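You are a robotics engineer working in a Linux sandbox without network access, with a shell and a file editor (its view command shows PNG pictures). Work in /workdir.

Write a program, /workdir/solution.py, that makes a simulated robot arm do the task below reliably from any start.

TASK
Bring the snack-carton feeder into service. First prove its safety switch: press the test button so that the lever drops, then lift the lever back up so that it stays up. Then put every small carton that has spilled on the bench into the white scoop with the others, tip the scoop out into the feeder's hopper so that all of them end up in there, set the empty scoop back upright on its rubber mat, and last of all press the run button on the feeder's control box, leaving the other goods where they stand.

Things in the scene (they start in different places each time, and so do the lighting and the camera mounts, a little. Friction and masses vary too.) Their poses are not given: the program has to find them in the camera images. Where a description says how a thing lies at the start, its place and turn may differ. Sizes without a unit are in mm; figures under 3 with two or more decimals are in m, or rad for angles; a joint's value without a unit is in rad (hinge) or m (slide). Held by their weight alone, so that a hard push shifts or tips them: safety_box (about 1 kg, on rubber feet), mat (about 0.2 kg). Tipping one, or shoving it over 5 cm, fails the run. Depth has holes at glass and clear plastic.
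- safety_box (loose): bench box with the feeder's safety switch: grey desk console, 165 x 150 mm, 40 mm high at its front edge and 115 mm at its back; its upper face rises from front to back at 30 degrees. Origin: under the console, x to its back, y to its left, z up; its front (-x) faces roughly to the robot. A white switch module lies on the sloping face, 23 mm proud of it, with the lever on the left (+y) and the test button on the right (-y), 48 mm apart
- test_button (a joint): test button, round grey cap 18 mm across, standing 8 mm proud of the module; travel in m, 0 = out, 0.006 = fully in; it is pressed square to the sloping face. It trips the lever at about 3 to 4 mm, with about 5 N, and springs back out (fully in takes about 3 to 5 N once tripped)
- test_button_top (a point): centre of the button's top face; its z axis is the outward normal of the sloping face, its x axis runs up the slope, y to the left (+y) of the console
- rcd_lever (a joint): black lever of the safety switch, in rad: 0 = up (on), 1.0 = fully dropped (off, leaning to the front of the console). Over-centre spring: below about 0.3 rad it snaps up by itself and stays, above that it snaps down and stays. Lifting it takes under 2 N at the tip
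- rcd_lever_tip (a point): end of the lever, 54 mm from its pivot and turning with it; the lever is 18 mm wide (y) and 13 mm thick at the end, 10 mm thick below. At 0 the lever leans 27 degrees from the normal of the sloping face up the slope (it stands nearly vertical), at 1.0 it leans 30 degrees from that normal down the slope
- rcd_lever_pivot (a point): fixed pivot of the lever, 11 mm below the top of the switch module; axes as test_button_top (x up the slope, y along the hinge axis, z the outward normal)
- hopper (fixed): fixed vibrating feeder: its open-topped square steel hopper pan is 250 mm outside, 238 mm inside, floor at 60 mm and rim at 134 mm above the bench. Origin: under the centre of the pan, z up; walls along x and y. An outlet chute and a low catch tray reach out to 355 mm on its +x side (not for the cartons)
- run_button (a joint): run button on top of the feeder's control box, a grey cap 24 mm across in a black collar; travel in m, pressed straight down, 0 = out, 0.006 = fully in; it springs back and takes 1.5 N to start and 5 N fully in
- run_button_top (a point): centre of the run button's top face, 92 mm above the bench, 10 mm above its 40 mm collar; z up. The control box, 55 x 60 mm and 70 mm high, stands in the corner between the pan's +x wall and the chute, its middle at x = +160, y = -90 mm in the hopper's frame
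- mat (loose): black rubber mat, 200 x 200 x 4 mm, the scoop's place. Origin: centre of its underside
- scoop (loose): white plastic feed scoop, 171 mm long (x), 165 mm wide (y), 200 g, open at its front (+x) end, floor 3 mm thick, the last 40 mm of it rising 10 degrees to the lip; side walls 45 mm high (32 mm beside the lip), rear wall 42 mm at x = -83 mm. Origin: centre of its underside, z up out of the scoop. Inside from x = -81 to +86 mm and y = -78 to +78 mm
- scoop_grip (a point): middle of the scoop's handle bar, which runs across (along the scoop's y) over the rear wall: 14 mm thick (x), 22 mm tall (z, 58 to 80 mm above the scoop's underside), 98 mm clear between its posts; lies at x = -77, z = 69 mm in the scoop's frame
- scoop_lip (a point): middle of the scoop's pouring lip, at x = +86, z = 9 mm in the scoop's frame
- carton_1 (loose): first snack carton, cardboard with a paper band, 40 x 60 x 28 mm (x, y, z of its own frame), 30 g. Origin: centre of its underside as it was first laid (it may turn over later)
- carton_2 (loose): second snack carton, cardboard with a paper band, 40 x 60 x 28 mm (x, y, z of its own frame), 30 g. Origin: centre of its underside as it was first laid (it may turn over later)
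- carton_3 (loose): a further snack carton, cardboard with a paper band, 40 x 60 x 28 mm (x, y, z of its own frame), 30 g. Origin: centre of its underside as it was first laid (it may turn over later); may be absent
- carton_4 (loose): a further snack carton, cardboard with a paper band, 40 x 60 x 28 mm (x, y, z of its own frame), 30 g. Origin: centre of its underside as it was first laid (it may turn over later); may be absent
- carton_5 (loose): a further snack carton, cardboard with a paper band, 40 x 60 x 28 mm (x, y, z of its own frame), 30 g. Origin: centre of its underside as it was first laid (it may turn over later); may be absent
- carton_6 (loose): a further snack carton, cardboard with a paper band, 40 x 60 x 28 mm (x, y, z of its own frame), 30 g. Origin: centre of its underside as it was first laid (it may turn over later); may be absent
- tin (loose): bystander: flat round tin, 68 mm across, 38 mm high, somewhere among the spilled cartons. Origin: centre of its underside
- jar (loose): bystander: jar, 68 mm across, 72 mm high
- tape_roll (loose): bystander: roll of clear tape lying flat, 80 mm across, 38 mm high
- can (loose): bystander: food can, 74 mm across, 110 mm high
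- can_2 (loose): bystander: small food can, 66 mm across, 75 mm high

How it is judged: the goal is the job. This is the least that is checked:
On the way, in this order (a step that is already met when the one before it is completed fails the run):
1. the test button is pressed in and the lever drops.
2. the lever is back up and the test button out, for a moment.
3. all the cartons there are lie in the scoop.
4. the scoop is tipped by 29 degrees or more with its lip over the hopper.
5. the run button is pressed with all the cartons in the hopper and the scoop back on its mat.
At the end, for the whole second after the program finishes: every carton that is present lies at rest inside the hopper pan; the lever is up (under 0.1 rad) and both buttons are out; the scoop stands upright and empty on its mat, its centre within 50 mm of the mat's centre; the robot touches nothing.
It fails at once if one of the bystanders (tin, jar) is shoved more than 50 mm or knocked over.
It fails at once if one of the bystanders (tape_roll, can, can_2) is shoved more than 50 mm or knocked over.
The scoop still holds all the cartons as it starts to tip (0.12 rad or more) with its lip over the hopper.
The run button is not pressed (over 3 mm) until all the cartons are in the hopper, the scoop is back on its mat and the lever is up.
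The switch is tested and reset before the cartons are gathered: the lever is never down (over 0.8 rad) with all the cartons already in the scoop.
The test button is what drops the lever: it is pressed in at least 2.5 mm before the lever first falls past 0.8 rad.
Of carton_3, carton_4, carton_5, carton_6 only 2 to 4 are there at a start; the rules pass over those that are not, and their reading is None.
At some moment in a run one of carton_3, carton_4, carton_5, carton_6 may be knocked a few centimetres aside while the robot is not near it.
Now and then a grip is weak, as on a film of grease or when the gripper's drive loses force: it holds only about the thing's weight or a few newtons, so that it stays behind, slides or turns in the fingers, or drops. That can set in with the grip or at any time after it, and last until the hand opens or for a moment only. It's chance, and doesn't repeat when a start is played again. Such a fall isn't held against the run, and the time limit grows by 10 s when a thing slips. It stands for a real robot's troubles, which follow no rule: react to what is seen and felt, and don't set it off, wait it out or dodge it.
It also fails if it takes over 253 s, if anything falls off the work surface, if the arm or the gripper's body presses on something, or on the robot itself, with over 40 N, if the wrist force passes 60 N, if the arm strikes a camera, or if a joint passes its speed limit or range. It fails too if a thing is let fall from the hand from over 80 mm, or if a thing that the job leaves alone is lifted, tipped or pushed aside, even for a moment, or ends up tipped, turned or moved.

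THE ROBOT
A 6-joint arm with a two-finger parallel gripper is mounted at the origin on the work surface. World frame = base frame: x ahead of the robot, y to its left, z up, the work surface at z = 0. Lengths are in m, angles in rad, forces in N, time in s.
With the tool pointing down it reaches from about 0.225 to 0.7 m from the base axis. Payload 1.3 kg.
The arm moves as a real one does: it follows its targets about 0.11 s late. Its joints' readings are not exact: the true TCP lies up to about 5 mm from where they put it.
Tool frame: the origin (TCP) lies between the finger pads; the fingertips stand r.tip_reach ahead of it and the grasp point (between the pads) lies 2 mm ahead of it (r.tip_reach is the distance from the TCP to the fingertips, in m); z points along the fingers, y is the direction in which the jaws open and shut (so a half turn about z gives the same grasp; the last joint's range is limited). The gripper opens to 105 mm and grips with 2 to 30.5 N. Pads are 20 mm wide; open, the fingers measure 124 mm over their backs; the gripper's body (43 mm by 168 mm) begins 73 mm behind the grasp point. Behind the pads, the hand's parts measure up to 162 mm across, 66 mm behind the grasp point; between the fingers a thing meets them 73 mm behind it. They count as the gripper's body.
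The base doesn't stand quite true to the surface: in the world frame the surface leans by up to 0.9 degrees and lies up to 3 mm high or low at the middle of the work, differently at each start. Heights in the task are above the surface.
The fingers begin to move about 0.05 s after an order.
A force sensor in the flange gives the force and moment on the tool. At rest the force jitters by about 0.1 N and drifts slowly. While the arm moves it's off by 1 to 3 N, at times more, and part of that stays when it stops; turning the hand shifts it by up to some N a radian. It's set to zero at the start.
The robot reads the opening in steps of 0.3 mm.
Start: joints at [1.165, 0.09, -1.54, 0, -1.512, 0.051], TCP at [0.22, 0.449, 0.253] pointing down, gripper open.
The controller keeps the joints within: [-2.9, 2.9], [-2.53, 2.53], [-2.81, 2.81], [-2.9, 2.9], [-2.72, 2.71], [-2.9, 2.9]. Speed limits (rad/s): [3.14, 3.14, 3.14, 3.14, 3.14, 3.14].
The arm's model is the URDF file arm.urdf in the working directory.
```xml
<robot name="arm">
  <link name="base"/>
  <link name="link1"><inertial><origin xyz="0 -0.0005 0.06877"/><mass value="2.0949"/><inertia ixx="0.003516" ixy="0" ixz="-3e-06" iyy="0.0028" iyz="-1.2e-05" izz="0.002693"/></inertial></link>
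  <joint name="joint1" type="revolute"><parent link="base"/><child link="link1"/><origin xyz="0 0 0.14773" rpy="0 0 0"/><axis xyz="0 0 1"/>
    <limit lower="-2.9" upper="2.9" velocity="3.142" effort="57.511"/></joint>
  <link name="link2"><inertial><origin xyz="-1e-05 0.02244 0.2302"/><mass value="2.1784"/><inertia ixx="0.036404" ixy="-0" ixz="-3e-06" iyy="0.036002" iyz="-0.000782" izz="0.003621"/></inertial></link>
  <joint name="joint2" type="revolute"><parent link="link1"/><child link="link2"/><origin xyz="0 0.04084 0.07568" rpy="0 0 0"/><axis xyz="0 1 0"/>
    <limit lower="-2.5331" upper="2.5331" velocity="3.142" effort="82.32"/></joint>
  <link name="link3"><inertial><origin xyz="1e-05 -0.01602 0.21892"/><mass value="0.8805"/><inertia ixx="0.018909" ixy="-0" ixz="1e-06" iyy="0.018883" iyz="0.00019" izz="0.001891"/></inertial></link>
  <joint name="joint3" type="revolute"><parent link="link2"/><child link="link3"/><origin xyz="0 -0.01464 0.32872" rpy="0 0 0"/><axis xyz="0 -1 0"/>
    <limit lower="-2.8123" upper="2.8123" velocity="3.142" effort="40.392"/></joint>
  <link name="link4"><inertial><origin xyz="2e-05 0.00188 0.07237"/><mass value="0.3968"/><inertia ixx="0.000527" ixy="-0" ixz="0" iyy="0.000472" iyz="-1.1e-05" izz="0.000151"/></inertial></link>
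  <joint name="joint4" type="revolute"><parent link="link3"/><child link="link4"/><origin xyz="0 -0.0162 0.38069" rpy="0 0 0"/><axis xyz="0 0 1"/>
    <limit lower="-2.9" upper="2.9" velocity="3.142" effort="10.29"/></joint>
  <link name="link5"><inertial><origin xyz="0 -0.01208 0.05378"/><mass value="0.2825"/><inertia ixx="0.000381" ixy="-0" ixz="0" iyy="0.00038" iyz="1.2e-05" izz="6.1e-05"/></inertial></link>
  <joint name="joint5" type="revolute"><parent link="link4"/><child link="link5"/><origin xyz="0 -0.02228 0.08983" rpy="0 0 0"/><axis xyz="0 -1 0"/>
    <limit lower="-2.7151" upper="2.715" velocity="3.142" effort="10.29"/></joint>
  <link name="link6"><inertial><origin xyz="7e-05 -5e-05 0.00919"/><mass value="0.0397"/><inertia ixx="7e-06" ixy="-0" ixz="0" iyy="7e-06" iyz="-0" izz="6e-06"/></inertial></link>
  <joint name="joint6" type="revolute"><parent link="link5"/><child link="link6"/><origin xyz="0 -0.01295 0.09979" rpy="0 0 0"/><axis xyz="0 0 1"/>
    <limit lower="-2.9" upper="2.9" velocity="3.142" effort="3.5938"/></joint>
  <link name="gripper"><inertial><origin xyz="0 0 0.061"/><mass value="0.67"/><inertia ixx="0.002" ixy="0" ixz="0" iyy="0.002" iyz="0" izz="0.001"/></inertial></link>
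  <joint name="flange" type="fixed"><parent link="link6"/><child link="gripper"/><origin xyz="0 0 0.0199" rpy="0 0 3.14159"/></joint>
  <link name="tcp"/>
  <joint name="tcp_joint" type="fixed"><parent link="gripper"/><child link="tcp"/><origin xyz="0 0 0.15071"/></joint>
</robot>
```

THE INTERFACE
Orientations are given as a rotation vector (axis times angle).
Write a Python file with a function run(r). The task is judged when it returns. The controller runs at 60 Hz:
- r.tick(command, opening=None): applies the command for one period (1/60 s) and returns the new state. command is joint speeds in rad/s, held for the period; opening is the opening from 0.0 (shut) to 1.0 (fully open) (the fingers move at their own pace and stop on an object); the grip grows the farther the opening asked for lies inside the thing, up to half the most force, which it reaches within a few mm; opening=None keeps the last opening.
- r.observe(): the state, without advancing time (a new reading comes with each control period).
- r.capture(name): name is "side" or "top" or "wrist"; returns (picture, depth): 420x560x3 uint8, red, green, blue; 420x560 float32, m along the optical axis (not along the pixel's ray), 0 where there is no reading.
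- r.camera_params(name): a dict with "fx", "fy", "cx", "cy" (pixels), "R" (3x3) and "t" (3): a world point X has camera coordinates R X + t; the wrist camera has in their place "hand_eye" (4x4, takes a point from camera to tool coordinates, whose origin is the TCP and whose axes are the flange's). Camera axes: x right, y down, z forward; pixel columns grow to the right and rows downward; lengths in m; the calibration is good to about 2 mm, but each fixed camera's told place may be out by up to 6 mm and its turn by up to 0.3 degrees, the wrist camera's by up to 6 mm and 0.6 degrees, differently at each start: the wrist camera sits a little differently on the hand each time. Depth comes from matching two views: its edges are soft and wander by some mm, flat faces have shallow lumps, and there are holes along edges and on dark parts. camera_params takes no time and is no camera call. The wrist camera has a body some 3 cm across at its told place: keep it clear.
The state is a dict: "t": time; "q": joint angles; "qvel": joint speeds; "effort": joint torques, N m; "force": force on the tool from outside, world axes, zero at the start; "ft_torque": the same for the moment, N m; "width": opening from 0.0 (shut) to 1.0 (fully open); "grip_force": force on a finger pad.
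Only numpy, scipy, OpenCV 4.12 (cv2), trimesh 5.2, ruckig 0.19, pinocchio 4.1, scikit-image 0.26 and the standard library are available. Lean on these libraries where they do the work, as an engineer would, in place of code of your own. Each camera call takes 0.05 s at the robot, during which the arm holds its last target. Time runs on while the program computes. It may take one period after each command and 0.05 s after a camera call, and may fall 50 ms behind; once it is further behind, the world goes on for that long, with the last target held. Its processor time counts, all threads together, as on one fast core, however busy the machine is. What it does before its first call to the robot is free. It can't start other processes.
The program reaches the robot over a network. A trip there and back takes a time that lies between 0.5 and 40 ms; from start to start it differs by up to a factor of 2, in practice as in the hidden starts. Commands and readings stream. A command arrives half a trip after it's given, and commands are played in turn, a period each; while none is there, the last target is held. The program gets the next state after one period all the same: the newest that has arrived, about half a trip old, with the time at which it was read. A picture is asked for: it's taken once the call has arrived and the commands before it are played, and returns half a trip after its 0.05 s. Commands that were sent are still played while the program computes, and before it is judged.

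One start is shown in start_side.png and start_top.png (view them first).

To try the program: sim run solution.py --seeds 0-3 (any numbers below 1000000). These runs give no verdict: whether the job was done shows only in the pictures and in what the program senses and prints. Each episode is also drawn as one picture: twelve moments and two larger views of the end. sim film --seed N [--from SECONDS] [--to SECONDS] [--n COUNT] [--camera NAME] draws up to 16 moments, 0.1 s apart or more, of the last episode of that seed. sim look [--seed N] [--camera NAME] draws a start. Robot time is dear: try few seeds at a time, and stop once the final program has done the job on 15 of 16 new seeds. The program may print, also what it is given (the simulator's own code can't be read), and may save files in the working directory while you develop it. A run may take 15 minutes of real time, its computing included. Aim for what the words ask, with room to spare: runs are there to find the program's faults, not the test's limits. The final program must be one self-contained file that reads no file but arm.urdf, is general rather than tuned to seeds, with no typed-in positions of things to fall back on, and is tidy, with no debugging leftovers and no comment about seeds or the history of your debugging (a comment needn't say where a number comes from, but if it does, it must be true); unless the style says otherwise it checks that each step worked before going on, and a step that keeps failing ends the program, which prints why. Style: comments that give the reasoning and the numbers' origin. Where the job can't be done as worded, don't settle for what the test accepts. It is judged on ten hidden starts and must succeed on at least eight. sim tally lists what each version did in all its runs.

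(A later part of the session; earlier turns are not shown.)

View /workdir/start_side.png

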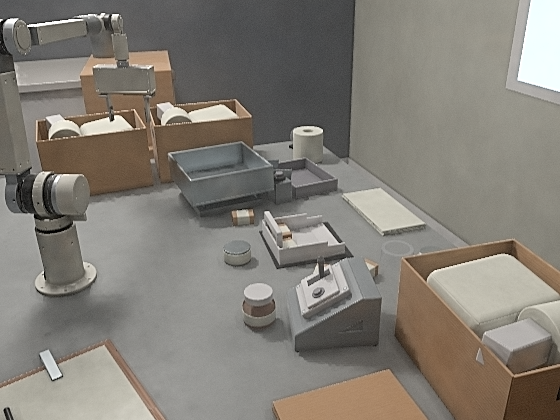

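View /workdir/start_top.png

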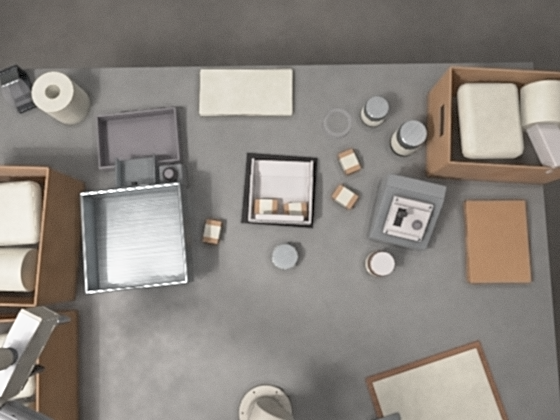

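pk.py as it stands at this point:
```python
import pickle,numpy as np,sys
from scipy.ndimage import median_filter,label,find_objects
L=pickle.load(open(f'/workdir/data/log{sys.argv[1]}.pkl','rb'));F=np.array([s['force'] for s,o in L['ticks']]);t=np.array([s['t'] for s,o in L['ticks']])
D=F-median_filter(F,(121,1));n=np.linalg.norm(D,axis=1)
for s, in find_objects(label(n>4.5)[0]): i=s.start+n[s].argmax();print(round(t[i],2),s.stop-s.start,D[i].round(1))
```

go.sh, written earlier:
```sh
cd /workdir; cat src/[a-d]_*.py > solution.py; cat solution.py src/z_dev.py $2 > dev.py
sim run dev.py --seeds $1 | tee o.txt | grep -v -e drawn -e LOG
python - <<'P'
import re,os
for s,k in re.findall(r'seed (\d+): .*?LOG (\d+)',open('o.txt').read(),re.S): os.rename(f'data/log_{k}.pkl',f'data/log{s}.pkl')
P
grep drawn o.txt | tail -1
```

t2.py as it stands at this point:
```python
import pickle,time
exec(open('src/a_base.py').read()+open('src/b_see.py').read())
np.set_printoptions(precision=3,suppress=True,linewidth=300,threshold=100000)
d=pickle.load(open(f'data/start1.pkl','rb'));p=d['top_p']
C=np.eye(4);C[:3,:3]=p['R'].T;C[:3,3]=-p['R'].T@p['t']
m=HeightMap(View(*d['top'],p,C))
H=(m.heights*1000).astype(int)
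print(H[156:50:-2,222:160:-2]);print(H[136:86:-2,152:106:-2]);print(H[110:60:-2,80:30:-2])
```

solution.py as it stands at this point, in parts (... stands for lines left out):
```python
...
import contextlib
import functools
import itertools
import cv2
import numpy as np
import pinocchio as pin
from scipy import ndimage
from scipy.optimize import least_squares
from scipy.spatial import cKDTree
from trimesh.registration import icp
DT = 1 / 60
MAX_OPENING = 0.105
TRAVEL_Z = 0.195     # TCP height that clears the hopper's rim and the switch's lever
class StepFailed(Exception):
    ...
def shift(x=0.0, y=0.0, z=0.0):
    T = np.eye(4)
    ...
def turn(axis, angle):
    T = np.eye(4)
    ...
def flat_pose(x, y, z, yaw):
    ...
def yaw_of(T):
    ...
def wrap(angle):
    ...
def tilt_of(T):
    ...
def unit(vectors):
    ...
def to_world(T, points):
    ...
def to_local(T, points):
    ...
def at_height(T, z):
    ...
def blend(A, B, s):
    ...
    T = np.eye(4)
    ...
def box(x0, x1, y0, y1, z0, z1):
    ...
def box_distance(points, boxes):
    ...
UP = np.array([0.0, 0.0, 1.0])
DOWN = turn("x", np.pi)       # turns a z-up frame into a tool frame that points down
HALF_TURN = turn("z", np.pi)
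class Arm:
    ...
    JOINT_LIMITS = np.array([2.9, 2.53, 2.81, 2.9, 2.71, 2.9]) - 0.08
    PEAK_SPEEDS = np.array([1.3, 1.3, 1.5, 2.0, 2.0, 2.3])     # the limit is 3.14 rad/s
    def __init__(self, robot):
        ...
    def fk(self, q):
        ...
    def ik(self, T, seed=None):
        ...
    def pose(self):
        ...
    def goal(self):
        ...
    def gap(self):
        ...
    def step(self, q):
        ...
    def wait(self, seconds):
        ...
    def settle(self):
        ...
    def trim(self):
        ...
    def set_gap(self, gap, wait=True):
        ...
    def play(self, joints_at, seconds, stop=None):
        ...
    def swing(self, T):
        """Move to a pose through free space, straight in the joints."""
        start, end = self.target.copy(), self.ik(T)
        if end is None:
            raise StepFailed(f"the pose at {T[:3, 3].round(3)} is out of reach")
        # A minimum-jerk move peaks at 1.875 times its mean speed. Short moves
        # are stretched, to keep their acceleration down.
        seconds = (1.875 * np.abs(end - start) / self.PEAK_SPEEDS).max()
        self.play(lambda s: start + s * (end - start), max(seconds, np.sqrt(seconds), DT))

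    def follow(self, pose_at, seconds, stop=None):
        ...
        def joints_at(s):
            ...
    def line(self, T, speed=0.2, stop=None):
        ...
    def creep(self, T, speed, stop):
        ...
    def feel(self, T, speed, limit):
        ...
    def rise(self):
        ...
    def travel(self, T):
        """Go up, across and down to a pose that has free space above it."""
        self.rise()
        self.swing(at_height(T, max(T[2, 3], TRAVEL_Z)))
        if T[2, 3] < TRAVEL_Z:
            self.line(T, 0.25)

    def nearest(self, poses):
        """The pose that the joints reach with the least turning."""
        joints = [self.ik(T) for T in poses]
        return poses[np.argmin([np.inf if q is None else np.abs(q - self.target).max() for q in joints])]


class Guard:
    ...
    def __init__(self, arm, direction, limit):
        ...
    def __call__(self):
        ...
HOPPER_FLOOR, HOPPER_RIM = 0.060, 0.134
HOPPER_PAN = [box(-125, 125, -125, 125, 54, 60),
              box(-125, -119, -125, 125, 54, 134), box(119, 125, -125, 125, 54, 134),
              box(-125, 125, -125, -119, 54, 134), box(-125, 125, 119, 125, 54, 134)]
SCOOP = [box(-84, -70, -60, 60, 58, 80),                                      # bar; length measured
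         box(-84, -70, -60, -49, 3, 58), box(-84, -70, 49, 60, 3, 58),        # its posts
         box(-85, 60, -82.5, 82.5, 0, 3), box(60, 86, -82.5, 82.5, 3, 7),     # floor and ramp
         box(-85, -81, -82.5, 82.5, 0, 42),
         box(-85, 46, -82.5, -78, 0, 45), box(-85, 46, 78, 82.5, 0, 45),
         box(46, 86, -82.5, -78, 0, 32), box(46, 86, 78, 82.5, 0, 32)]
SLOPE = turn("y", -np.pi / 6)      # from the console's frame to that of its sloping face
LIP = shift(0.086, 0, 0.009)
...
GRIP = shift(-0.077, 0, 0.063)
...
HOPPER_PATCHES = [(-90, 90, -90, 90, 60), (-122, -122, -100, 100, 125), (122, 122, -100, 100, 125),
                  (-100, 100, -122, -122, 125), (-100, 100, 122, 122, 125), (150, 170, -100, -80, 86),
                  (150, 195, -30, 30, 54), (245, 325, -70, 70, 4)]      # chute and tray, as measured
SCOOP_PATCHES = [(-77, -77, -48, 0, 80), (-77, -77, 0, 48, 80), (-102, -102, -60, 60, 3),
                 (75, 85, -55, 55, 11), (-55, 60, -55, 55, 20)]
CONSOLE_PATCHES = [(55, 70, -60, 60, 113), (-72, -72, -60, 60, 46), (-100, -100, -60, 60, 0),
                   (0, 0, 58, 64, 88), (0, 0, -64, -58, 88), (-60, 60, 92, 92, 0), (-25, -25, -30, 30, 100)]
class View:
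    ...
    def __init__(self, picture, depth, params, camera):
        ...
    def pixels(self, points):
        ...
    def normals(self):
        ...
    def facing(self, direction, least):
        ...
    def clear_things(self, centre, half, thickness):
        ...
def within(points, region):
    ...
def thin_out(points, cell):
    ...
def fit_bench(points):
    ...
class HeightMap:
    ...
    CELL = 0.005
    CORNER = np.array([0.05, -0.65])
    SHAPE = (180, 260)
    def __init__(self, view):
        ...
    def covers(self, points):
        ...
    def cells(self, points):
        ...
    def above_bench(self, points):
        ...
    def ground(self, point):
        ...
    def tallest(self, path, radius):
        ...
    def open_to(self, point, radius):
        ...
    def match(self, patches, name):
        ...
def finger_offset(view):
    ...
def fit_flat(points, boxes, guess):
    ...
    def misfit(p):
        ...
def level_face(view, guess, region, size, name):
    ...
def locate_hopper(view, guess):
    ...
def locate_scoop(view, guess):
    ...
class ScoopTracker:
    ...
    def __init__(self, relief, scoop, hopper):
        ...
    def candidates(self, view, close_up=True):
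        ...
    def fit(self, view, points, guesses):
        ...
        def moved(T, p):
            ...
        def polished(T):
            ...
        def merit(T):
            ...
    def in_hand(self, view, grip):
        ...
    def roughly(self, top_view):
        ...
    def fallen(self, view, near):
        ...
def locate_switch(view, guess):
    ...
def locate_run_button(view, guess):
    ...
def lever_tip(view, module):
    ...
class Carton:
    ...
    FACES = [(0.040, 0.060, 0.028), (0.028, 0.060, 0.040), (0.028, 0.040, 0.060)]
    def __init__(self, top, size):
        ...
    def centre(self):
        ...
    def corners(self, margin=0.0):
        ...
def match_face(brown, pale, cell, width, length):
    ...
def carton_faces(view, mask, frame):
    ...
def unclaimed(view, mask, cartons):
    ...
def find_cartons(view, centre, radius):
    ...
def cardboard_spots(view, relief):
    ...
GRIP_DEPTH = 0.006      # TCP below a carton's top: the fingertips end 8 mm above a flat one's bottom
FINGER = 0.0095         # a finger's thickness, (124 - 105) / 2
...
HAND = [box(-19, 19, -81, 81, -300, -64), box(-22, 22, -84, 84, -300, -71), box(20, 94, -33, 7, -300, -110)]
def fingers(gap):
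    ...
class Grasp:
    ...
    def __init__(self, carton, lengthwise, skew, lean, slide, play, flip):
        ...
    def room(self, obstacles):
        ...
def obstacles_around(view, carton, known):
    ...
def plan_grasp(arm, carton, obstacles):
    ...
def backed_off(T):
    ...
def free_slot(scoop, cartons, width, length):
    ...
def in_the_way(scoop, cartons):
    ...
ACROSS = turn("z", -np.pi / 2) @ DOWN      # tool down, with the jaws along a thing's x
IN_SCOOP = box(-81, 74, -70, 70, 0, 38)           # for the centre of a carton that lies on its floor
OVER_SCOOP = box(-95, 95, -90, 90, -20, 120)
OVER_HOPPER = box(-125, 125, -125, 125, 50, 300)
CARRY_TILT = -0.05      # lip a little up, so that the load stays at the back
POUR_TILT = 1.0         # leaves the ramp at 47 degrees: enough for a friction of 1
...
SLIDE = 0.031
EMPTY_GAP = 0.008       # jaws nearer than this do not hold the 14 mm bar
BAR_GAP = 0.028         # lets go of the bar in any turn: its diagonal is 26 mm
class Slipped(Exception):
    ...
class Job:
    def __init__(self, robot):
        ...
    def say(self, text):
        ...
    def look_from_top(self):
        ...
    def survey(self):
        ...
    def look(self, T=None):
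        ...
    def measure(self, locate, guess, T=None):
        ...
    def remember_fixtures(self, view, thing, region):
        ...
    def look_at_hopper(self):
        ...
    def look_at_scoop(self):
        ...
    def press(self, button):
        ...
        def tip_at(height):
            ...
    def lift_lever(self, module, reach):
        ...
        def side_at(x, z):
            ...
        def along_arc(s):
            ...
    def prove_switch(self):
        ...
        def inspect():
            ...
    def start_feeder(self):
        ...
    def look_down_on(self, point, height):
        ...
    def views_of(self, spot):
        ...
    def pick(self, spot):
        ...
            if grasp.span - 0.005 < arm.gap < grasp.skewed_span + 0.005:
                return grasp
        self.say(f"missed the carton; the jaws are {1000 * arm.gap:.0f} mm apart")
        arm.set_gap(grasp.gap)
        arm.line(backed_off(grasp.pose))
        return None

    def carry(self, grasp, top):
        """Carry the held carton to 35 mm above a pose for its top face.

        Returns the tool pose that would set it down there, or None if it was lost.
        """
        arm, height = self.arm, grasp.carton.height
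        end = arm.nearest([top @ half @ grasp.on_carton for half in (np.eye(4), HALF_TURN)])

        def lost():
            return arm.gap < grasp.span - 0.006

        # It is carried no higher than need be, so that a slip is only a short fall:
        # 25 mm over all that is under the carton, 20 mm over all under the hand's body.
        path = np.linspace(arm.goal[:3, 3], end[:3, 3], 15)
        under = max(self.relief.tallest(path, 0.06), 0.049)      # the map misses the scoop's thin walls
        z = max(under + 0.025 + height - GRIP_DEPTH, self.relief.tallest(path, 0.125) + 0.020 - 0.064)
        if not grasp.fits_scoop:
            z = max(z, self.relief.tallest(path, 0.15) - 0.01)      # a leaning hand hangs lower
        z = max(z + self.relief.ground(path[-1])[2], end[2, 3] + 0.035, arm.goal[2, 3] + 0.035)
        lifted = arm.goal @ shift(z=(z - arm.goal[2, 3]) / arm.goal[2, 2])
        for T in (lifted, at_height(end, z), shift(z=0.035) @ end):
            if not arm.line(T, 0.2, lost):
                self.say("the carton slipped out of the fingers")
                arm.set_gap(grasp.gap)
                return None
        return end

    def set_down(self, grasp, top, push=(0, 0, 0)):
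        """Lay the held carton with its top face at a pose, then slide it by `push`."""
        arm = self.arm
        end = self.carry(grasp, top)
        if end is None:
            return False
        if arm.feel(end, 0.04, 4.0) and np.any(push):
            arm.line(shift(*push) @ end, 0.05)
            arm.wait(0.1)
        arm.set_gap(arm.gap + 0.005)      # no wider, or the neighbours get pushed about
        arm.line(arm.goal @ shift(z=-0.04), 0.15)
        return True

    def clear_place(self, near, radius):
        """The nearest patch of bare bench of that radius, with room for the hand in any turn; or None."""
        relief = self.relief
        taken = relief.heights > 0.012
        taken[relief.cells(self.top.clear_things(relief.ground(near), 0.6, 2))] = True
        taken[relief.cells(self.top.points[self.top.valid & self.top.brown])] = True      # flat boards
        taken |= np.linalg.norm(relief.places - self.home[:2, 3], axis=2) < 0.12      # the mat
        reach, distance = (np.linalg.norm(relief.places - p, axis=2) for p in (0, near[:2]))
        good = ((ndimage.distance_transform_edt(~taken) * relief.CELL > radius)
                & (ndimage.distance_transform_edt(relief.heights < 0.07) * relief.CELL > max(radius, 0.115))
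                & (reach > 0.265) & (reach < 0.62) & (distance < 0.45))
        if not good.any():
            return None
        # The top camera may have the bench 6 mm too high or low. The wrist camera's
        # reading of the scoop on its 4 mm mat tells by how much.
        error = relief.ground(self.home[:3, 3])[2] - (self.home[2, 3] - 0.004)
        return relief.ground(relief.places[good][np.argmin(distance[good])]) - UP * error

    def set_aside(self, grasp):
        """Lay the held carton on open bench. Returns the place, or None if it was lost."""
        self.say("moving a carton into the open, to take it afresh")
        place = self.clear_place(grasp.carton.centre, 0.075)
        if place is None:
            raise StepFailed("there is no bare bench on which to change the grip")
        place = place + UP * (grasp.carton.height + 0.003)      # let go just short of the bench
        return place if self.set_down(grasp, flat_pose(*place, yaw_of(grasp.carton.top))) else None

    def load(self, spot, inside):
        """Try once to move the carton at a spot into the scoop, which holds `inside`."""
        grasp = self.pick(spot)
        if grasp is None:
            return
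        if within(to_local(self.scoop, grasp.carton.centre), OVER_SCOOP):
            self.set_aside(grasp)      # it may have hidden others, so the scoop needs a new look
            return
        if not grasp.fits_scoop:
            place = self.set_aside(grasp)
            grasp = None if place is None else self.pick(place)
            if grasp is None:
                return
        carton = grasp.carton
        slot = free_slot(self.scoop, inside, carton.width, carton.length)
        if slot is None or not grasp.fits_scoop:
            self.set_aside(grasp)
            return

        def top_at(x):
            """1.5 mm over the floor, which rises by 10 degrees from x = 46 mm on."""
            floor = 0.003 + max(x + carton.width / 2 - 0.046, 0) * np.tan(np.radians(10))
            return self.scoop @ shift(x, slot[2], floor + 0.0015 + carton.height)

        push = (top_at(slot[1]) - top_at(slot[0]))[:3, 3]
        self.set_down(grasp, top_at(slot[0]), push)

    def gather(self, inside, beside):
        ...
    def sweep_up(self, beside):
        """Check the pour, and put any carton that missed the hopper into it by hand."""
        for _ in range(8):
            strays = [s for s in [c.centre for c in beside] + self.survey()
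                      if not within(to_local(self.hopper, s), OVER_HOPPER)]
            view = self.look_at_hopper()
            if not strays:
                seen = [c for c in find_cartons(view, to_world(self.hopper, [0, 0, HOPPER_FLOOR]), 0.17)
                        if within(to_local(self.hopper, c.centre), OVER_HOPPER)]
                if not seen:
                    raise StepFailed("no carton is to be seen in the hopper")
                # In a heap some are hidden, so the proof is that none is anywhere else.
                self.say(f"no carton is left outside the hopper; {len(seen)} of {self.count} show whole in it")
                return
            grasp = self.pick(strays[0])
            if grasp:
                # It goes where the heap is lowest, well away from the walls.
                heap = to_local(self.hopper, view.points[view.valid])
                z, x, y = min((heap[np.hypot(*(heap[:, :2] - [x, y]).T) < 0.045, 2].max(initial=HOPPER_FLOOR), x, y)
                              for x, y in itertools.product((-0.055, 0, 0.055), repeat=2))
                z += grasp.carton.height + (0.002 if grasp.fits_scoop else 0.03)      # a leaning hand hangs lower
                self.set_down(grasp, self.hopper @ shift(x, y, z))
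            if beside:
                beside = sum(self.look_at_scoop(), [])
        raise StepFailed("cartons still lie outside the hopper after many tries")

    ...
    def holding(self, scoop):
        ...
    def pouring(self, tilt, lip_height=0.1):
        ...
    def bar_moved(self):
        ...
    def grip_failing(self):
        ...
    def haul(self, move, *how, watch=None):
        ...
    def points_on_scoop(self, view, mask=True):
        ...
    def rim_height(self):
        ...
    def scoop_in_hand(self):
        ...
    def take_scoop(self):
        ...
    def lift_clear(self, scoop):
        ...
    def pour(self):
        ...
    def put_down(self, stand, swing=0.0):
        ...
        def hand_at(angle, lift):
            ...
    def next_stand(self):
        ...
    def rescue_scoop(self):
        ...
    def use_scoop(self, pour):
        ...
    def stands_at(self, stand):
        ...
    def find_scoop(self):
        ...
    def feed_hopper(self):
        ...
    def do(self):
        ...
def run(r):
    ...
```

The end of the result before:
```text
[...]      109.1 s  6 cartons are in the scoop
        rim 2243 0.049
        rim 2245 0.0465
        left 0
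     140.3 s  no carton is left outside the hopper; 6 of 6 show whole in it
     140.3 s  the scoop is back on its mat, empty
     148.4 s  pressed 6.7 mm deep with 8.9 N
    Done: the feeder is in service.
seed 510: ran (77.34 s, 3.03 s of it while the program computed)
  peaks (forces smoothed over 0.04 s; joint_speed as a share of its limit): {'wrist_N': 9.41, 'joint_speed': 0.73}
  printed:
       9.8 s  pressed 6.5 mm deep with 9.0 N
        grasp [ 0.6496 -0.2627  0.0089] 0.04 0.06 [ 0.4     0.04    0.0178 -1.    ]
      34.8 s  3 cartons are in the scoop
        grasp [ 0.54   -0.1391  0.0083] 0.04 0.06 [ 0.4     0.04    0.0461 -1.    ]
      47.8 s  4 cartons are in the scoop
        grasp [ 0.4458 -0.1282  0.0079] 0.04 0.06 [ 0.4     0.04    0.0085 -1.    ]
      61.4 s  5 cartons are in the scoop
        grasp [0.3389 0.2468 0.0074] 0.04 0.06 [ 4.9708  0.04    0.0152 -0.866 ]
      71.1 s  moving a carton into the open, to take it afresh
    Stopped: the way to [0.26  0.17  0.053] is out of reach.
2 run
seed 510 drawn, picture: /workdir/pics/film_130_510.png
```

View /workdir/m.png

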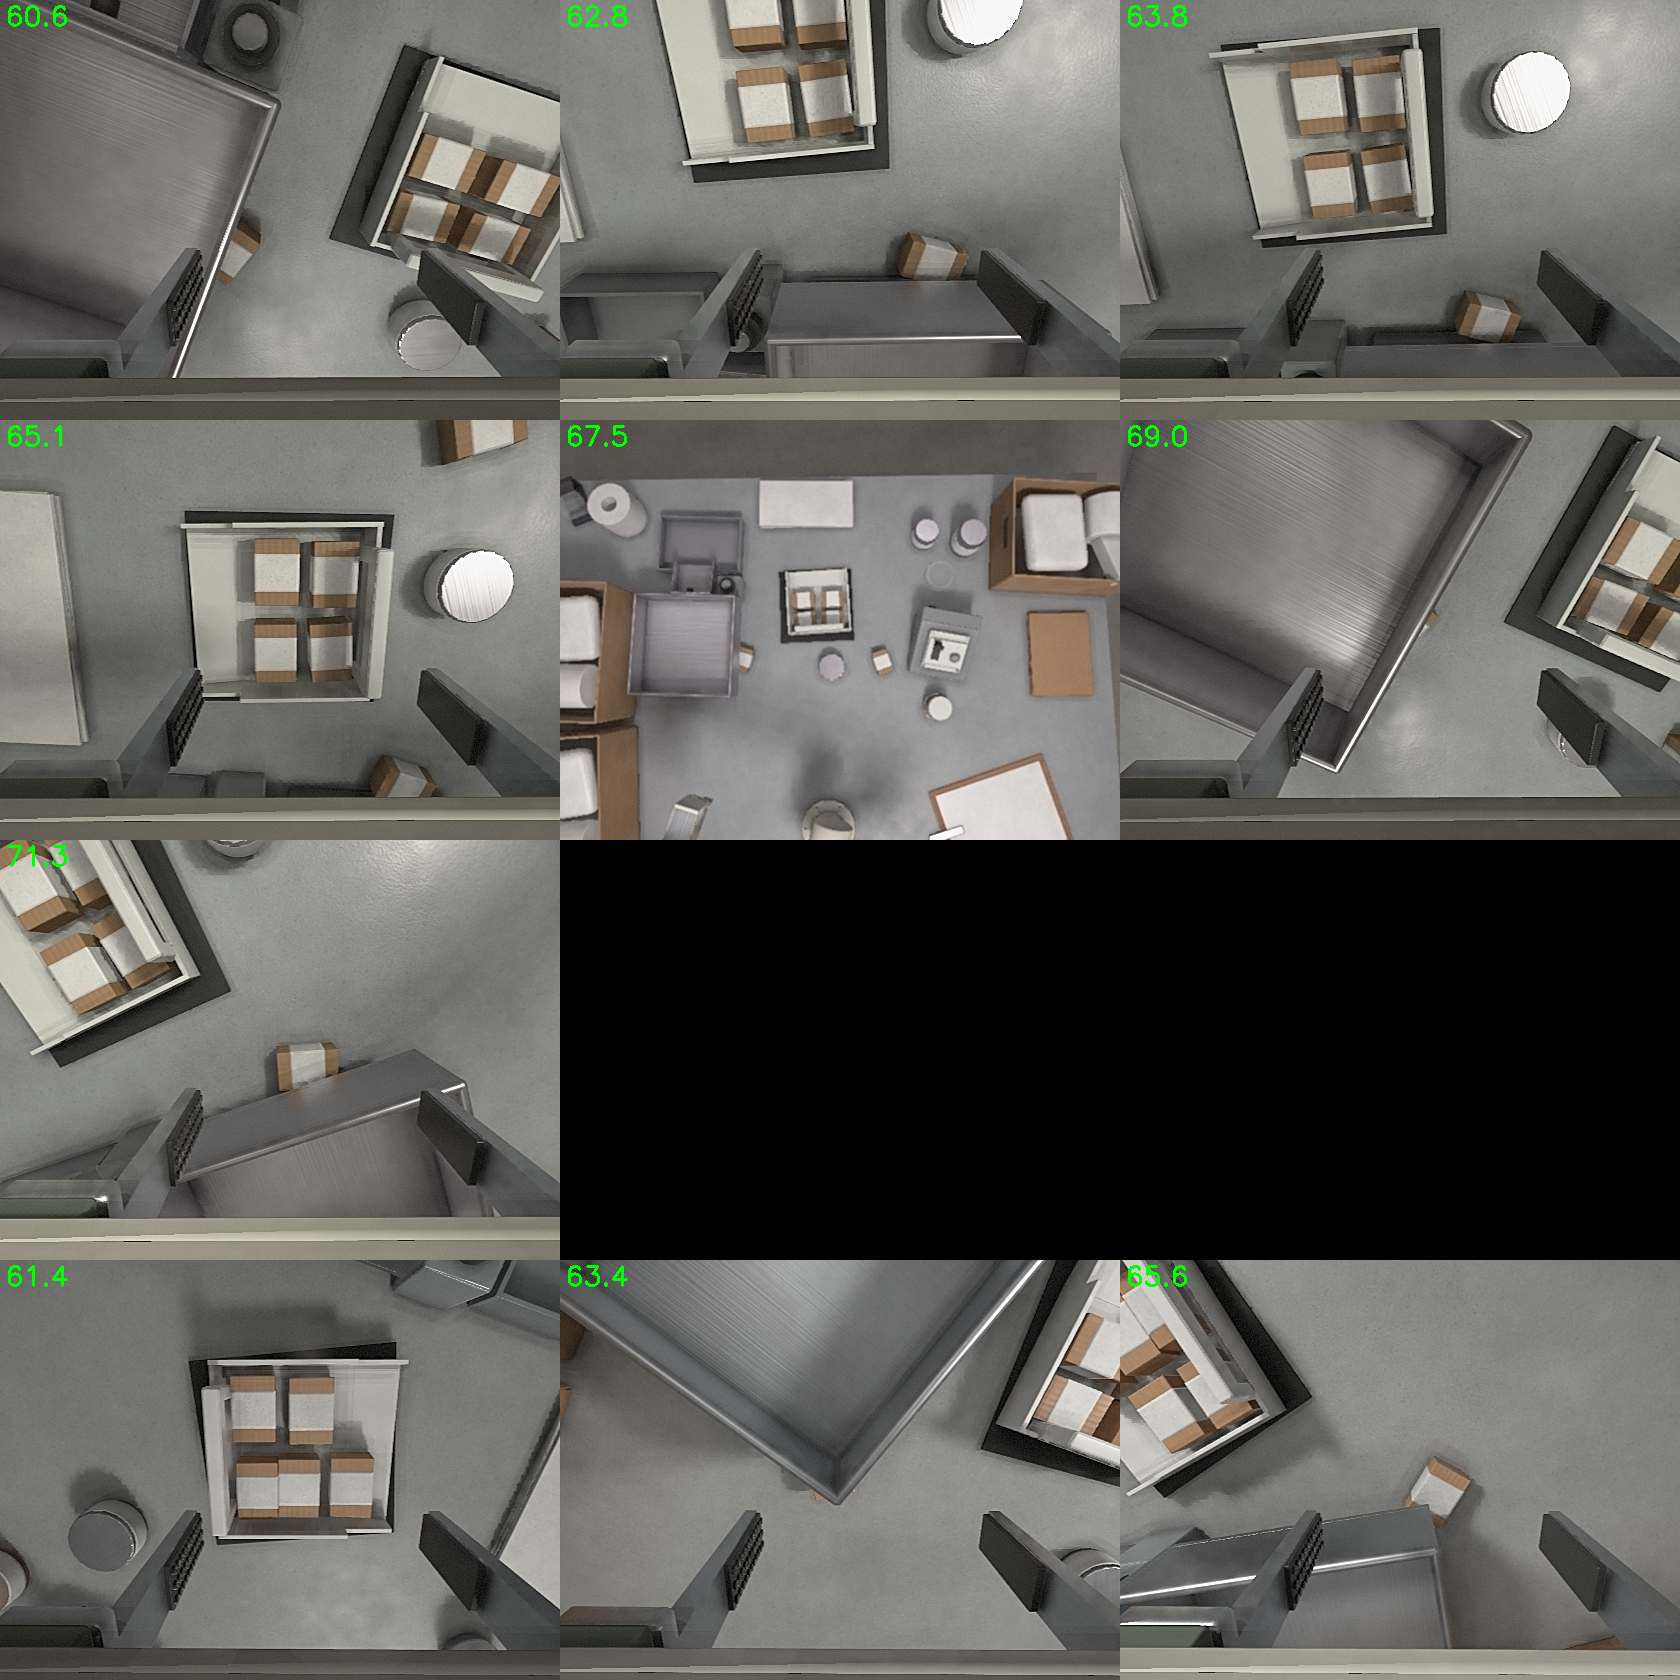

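```bash
cd /workdir; python - <<'E'
def rep(f,a,b):
    s=open(f).read();assert a in s,a
    open(f,'w').write(s.replace(a,b))
rep('src/a_base.py','''    def nearest(self''','''    def can_pass(self, poses):
        """Whether straight moves through these poses keep all the joints in range."""
        q = self.target
        for start, end in itertools.pairwise([self.goal] + poses):
            for s in np.linspace(0.1, 1, 10):
                q = self.ik(blend(start, end, s), q)
                if q is None:
                    return False
        return True

    def nearest(self''')
f='src/d_job.py'
s=open(f).read()
a=s.index("    def carry(");b=s.index("        if end is None:")
s=s[:a]+'''    def carrying_route(self, grasp, end):
        """Tool poses that take the held carton up, across and down to 35 mm above `end`."""
        start, relief = self.arm.goal, self.relief
        # It is carried no higher than need be, so that a slip is only a short fall:
        # 25 mm over all that is under the carton, 20 mm over all under the hand's body.
        path = np.linspace(start[:3, 3], end[:3, 3], 15)
        under = max(relief.tallest(path, 0.06), 0.049)      # the map misses the scoop's thin walls
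        z = max(under + 0.025 + grasp.carton.height - GRIP_DEPTH, relief.tallest(path, 0.125) + 0.020 - 0.064)
        if not grasp.fits_scoop:
            z = max(z, relief.tallest(path, 0.15) - 0.01)      # a leaning hand hangs lower
        z = max(z + relief.ground(path[-1])[2], end[2, 3] + 0.035, start[2, 3] + 0.035)
        route = []
        # A carton knocked partly under the pan's overhang is first drawn out, the way the hand leans.
        corners = to_local(self.hopper, grasp.carton.corners())
        covered = 0.125 - np.abs(corners[:, :2]).max(axis=1).min()
        if covered > 0 and corners[:, 2].max() < HOPPER_FLOOR and start[2, 2] > -0.98:
            start = shift(*(0.004 * UP - covered * unit(start[:3, 2] * [1, 1, 0]))) @ start
            route.append(start)
        return route + [start @ shift(z=(z - start[2, 3]) / start[2, 2]), at_height(end, z), shift(z=0.035) @ end]

    def carry(self, grasp, tops):
        """Carry the held carton to just above one of several poses for its top face.

        Returns the tool pose that would set it down there, or None if it was lost.
        """
        arm = self.arm
        here = arm.goal[:3, :3]
        for end in sorted((top @ grasp.on_carton for top in tops), key=lambda T: -np.trace(here.T @ T[:3, :3])):
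            route = self.carrying_route(grasp, end)
            if arm.can_pass(route + [end, backed_off(end)]):
                break      # the least turn of the hand that the joints allow
        else:
            raise StepFailed("the arm cannot reach the carton's new place")
        for T in route:
            if not arm.line(T, 0.2, lambda: arm.gap < grasp.span - 0.006):
                self.say("the carton slipped out of the fingers")
                arm.set_gap(grasp.gap)
                return None
        return end

    def set_down(self, grasp, tops, push=(0, 0, 0)):
        """Lay the held carton with its top face at one of these poses, then slide it by `push`."""
        arm = self.arm
        end = self.carry(grasp, tops)
'''+s[b:]
open(f,'w').write(s)
rep(f,'''        return place if self.set_down(grasp, flat_pose(*place, yaw_of(grasp.carton.top))) else None''','''        # Any turn will do that leaves room for the hand, which may lean a long way out.
        scene = np.dstack([self.relief.places, self.relief.heights])[self.relief.heights > 0.02]
        tops = [flat_pose(*place, yaw_of(grasp.carton.top) + a) for a in np.radians(np.arange(0, 360, 30))]
        room = [box_distance(to_local(top @ grasp.on_carton, scene), HAND).min() for top in tops]
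        tops = [top for top, r in zip(tops, room) if r >= min(0.015, np.median(room))]
        return place if self.set_down(grasp, tops) else None''')
rep(f,"self.set_down(grasp, top_at(slot[0]), push)","self.set_down(grasp, [top_at(slot[0]), top_at(slot[0]) @ HALF_TURN], push)")
rep(f,"self.set_down(grasp, self.hopper @ shift(x, y, z))","self.set_down(grasp, [self.hopper @ flat_pose(x, y, z, i * np.pi / 2) for i in range(4)])")
rep(f,"with room for the hand in any turn; or None","with room for an upright hand; or None")
E
bash go.sh 503,510 | grep -v -e lever -e '0.4  '; awk 'length>120{print FNR": "length}' solution.py; python pk.py 503; python pk.py 510
```

```text
seed 503: ran (164.87 s, 7.12 s of it while the program computed)
  peaks (forces smoothed over 0.04 s; joint_speed as a share of its limit): {'wrist_N': 10.93, 'joint_speed': 0.73}
  printed:
      10.3 s  pressed 6.7 mm deep with 10.8 N
      34.3 s  3 cartons are in the scoop
        grasp [ 0.5575 -0.1616  0.0124] 0.04 0.06 [ 3.4     0.06    0.0164 -1.    ]
      40.8 s  moving a carton into the open, to take it afresh
      52.3 s  the carton slipped out of the fingers
      55.2 s  3 cartons are in the scoop
        grasp [0.4412 0.2167 0.0104] 0.04 0.06 [ 6.5609  0.06    0.0078 -0.866 ]
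      67.8 s  moving a carton into the open, to take it afresh
      79.3 s  the carton slipped out of the fingers
      81.6 s  3 cartons are in the scoop
      97.3 s  4 cartons are in the scoop
     110.4 s  5 cartons are in the scoop
     123.5 s  6 cartons are in the scoop
        rim 2268 0.0487
        rim 2364 0.0463
        left 0
     154.7 s  no carton is left outside the hopper; 6 of 6 show whole in it
     154.7 s  the scoop is back on its mat, empty
     162.7 s  pressed 6.7 mm deep with 8.9 N
    Done: the feeder is in service.
seed 510: ran (137.62 s, 5.38 s of it while the program computed)
  peaks (forces smoothed over 0.04 s; joint_speed as a share of its limit): {'wrist_N': 13.61, 'joint_speed': 0.73}
  printed:
       9.9 s  pressed 6.4 mm deep with 8.9 N
      34.8 s  3 cartons are in the scoop
      47.8 s  4 cartons are in the scoop
      61.5 s  5 cartons are in the scoop
        grasp [0.3388 0.2469 0.0075] 0.04 0.06 [ 4.9708  0.04    0.0147 -0.866 ]
      71.2 s  moving a carton into the open, to take it afresh
      97.1 s  6 cartons are in the scoop
        rim 1961 0.0468
        rim 2039 0.0454
        left 0
     127.4 s  no carton is left outside the hopper; 6 of 6 show whole in it
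     127.4 s  the scoop is back on its mat, empty
     135.5 s  pressed 6.1 mm deep with 8.8 N
    Done: the feeder is in service.
2 run
seed 510 drawn, picture: /workdir/pics/film_132_510.png
9.66 25 [-5.8  2.7  6. ]
107.91 3 [-0.1  0.2  5.8]
120.93 29 [ 0.3 -0.1  6.7]
162.0 29 [-3.1 -1.   6.3]
162.1 1 [ 4.7  1.6 -0. ]
8.88 26 [-4.3  3.5  5.4]
13.58 8 [-5.4  3.3  0.8]
15.0 5 [-5.2  2.5  2.4]
15.07 1 [-3.8  2.5  1.3]
15.12 2 [-4.   2.1  1.4]
72.28 1 [ 2.8  2.3 -4.8]
94.56 9 [0.8 0.6 6.3]
94.69 7 [ 0.4 -0.2  5.5]
121.53 10 [-8.7 -0.6 12.4]
128.68 1 [-4.3  2.6  1. ]
134.83 28 [-3.7 -0.5  6.2]
135.0 1 [3.9 2.1 1.1]
```

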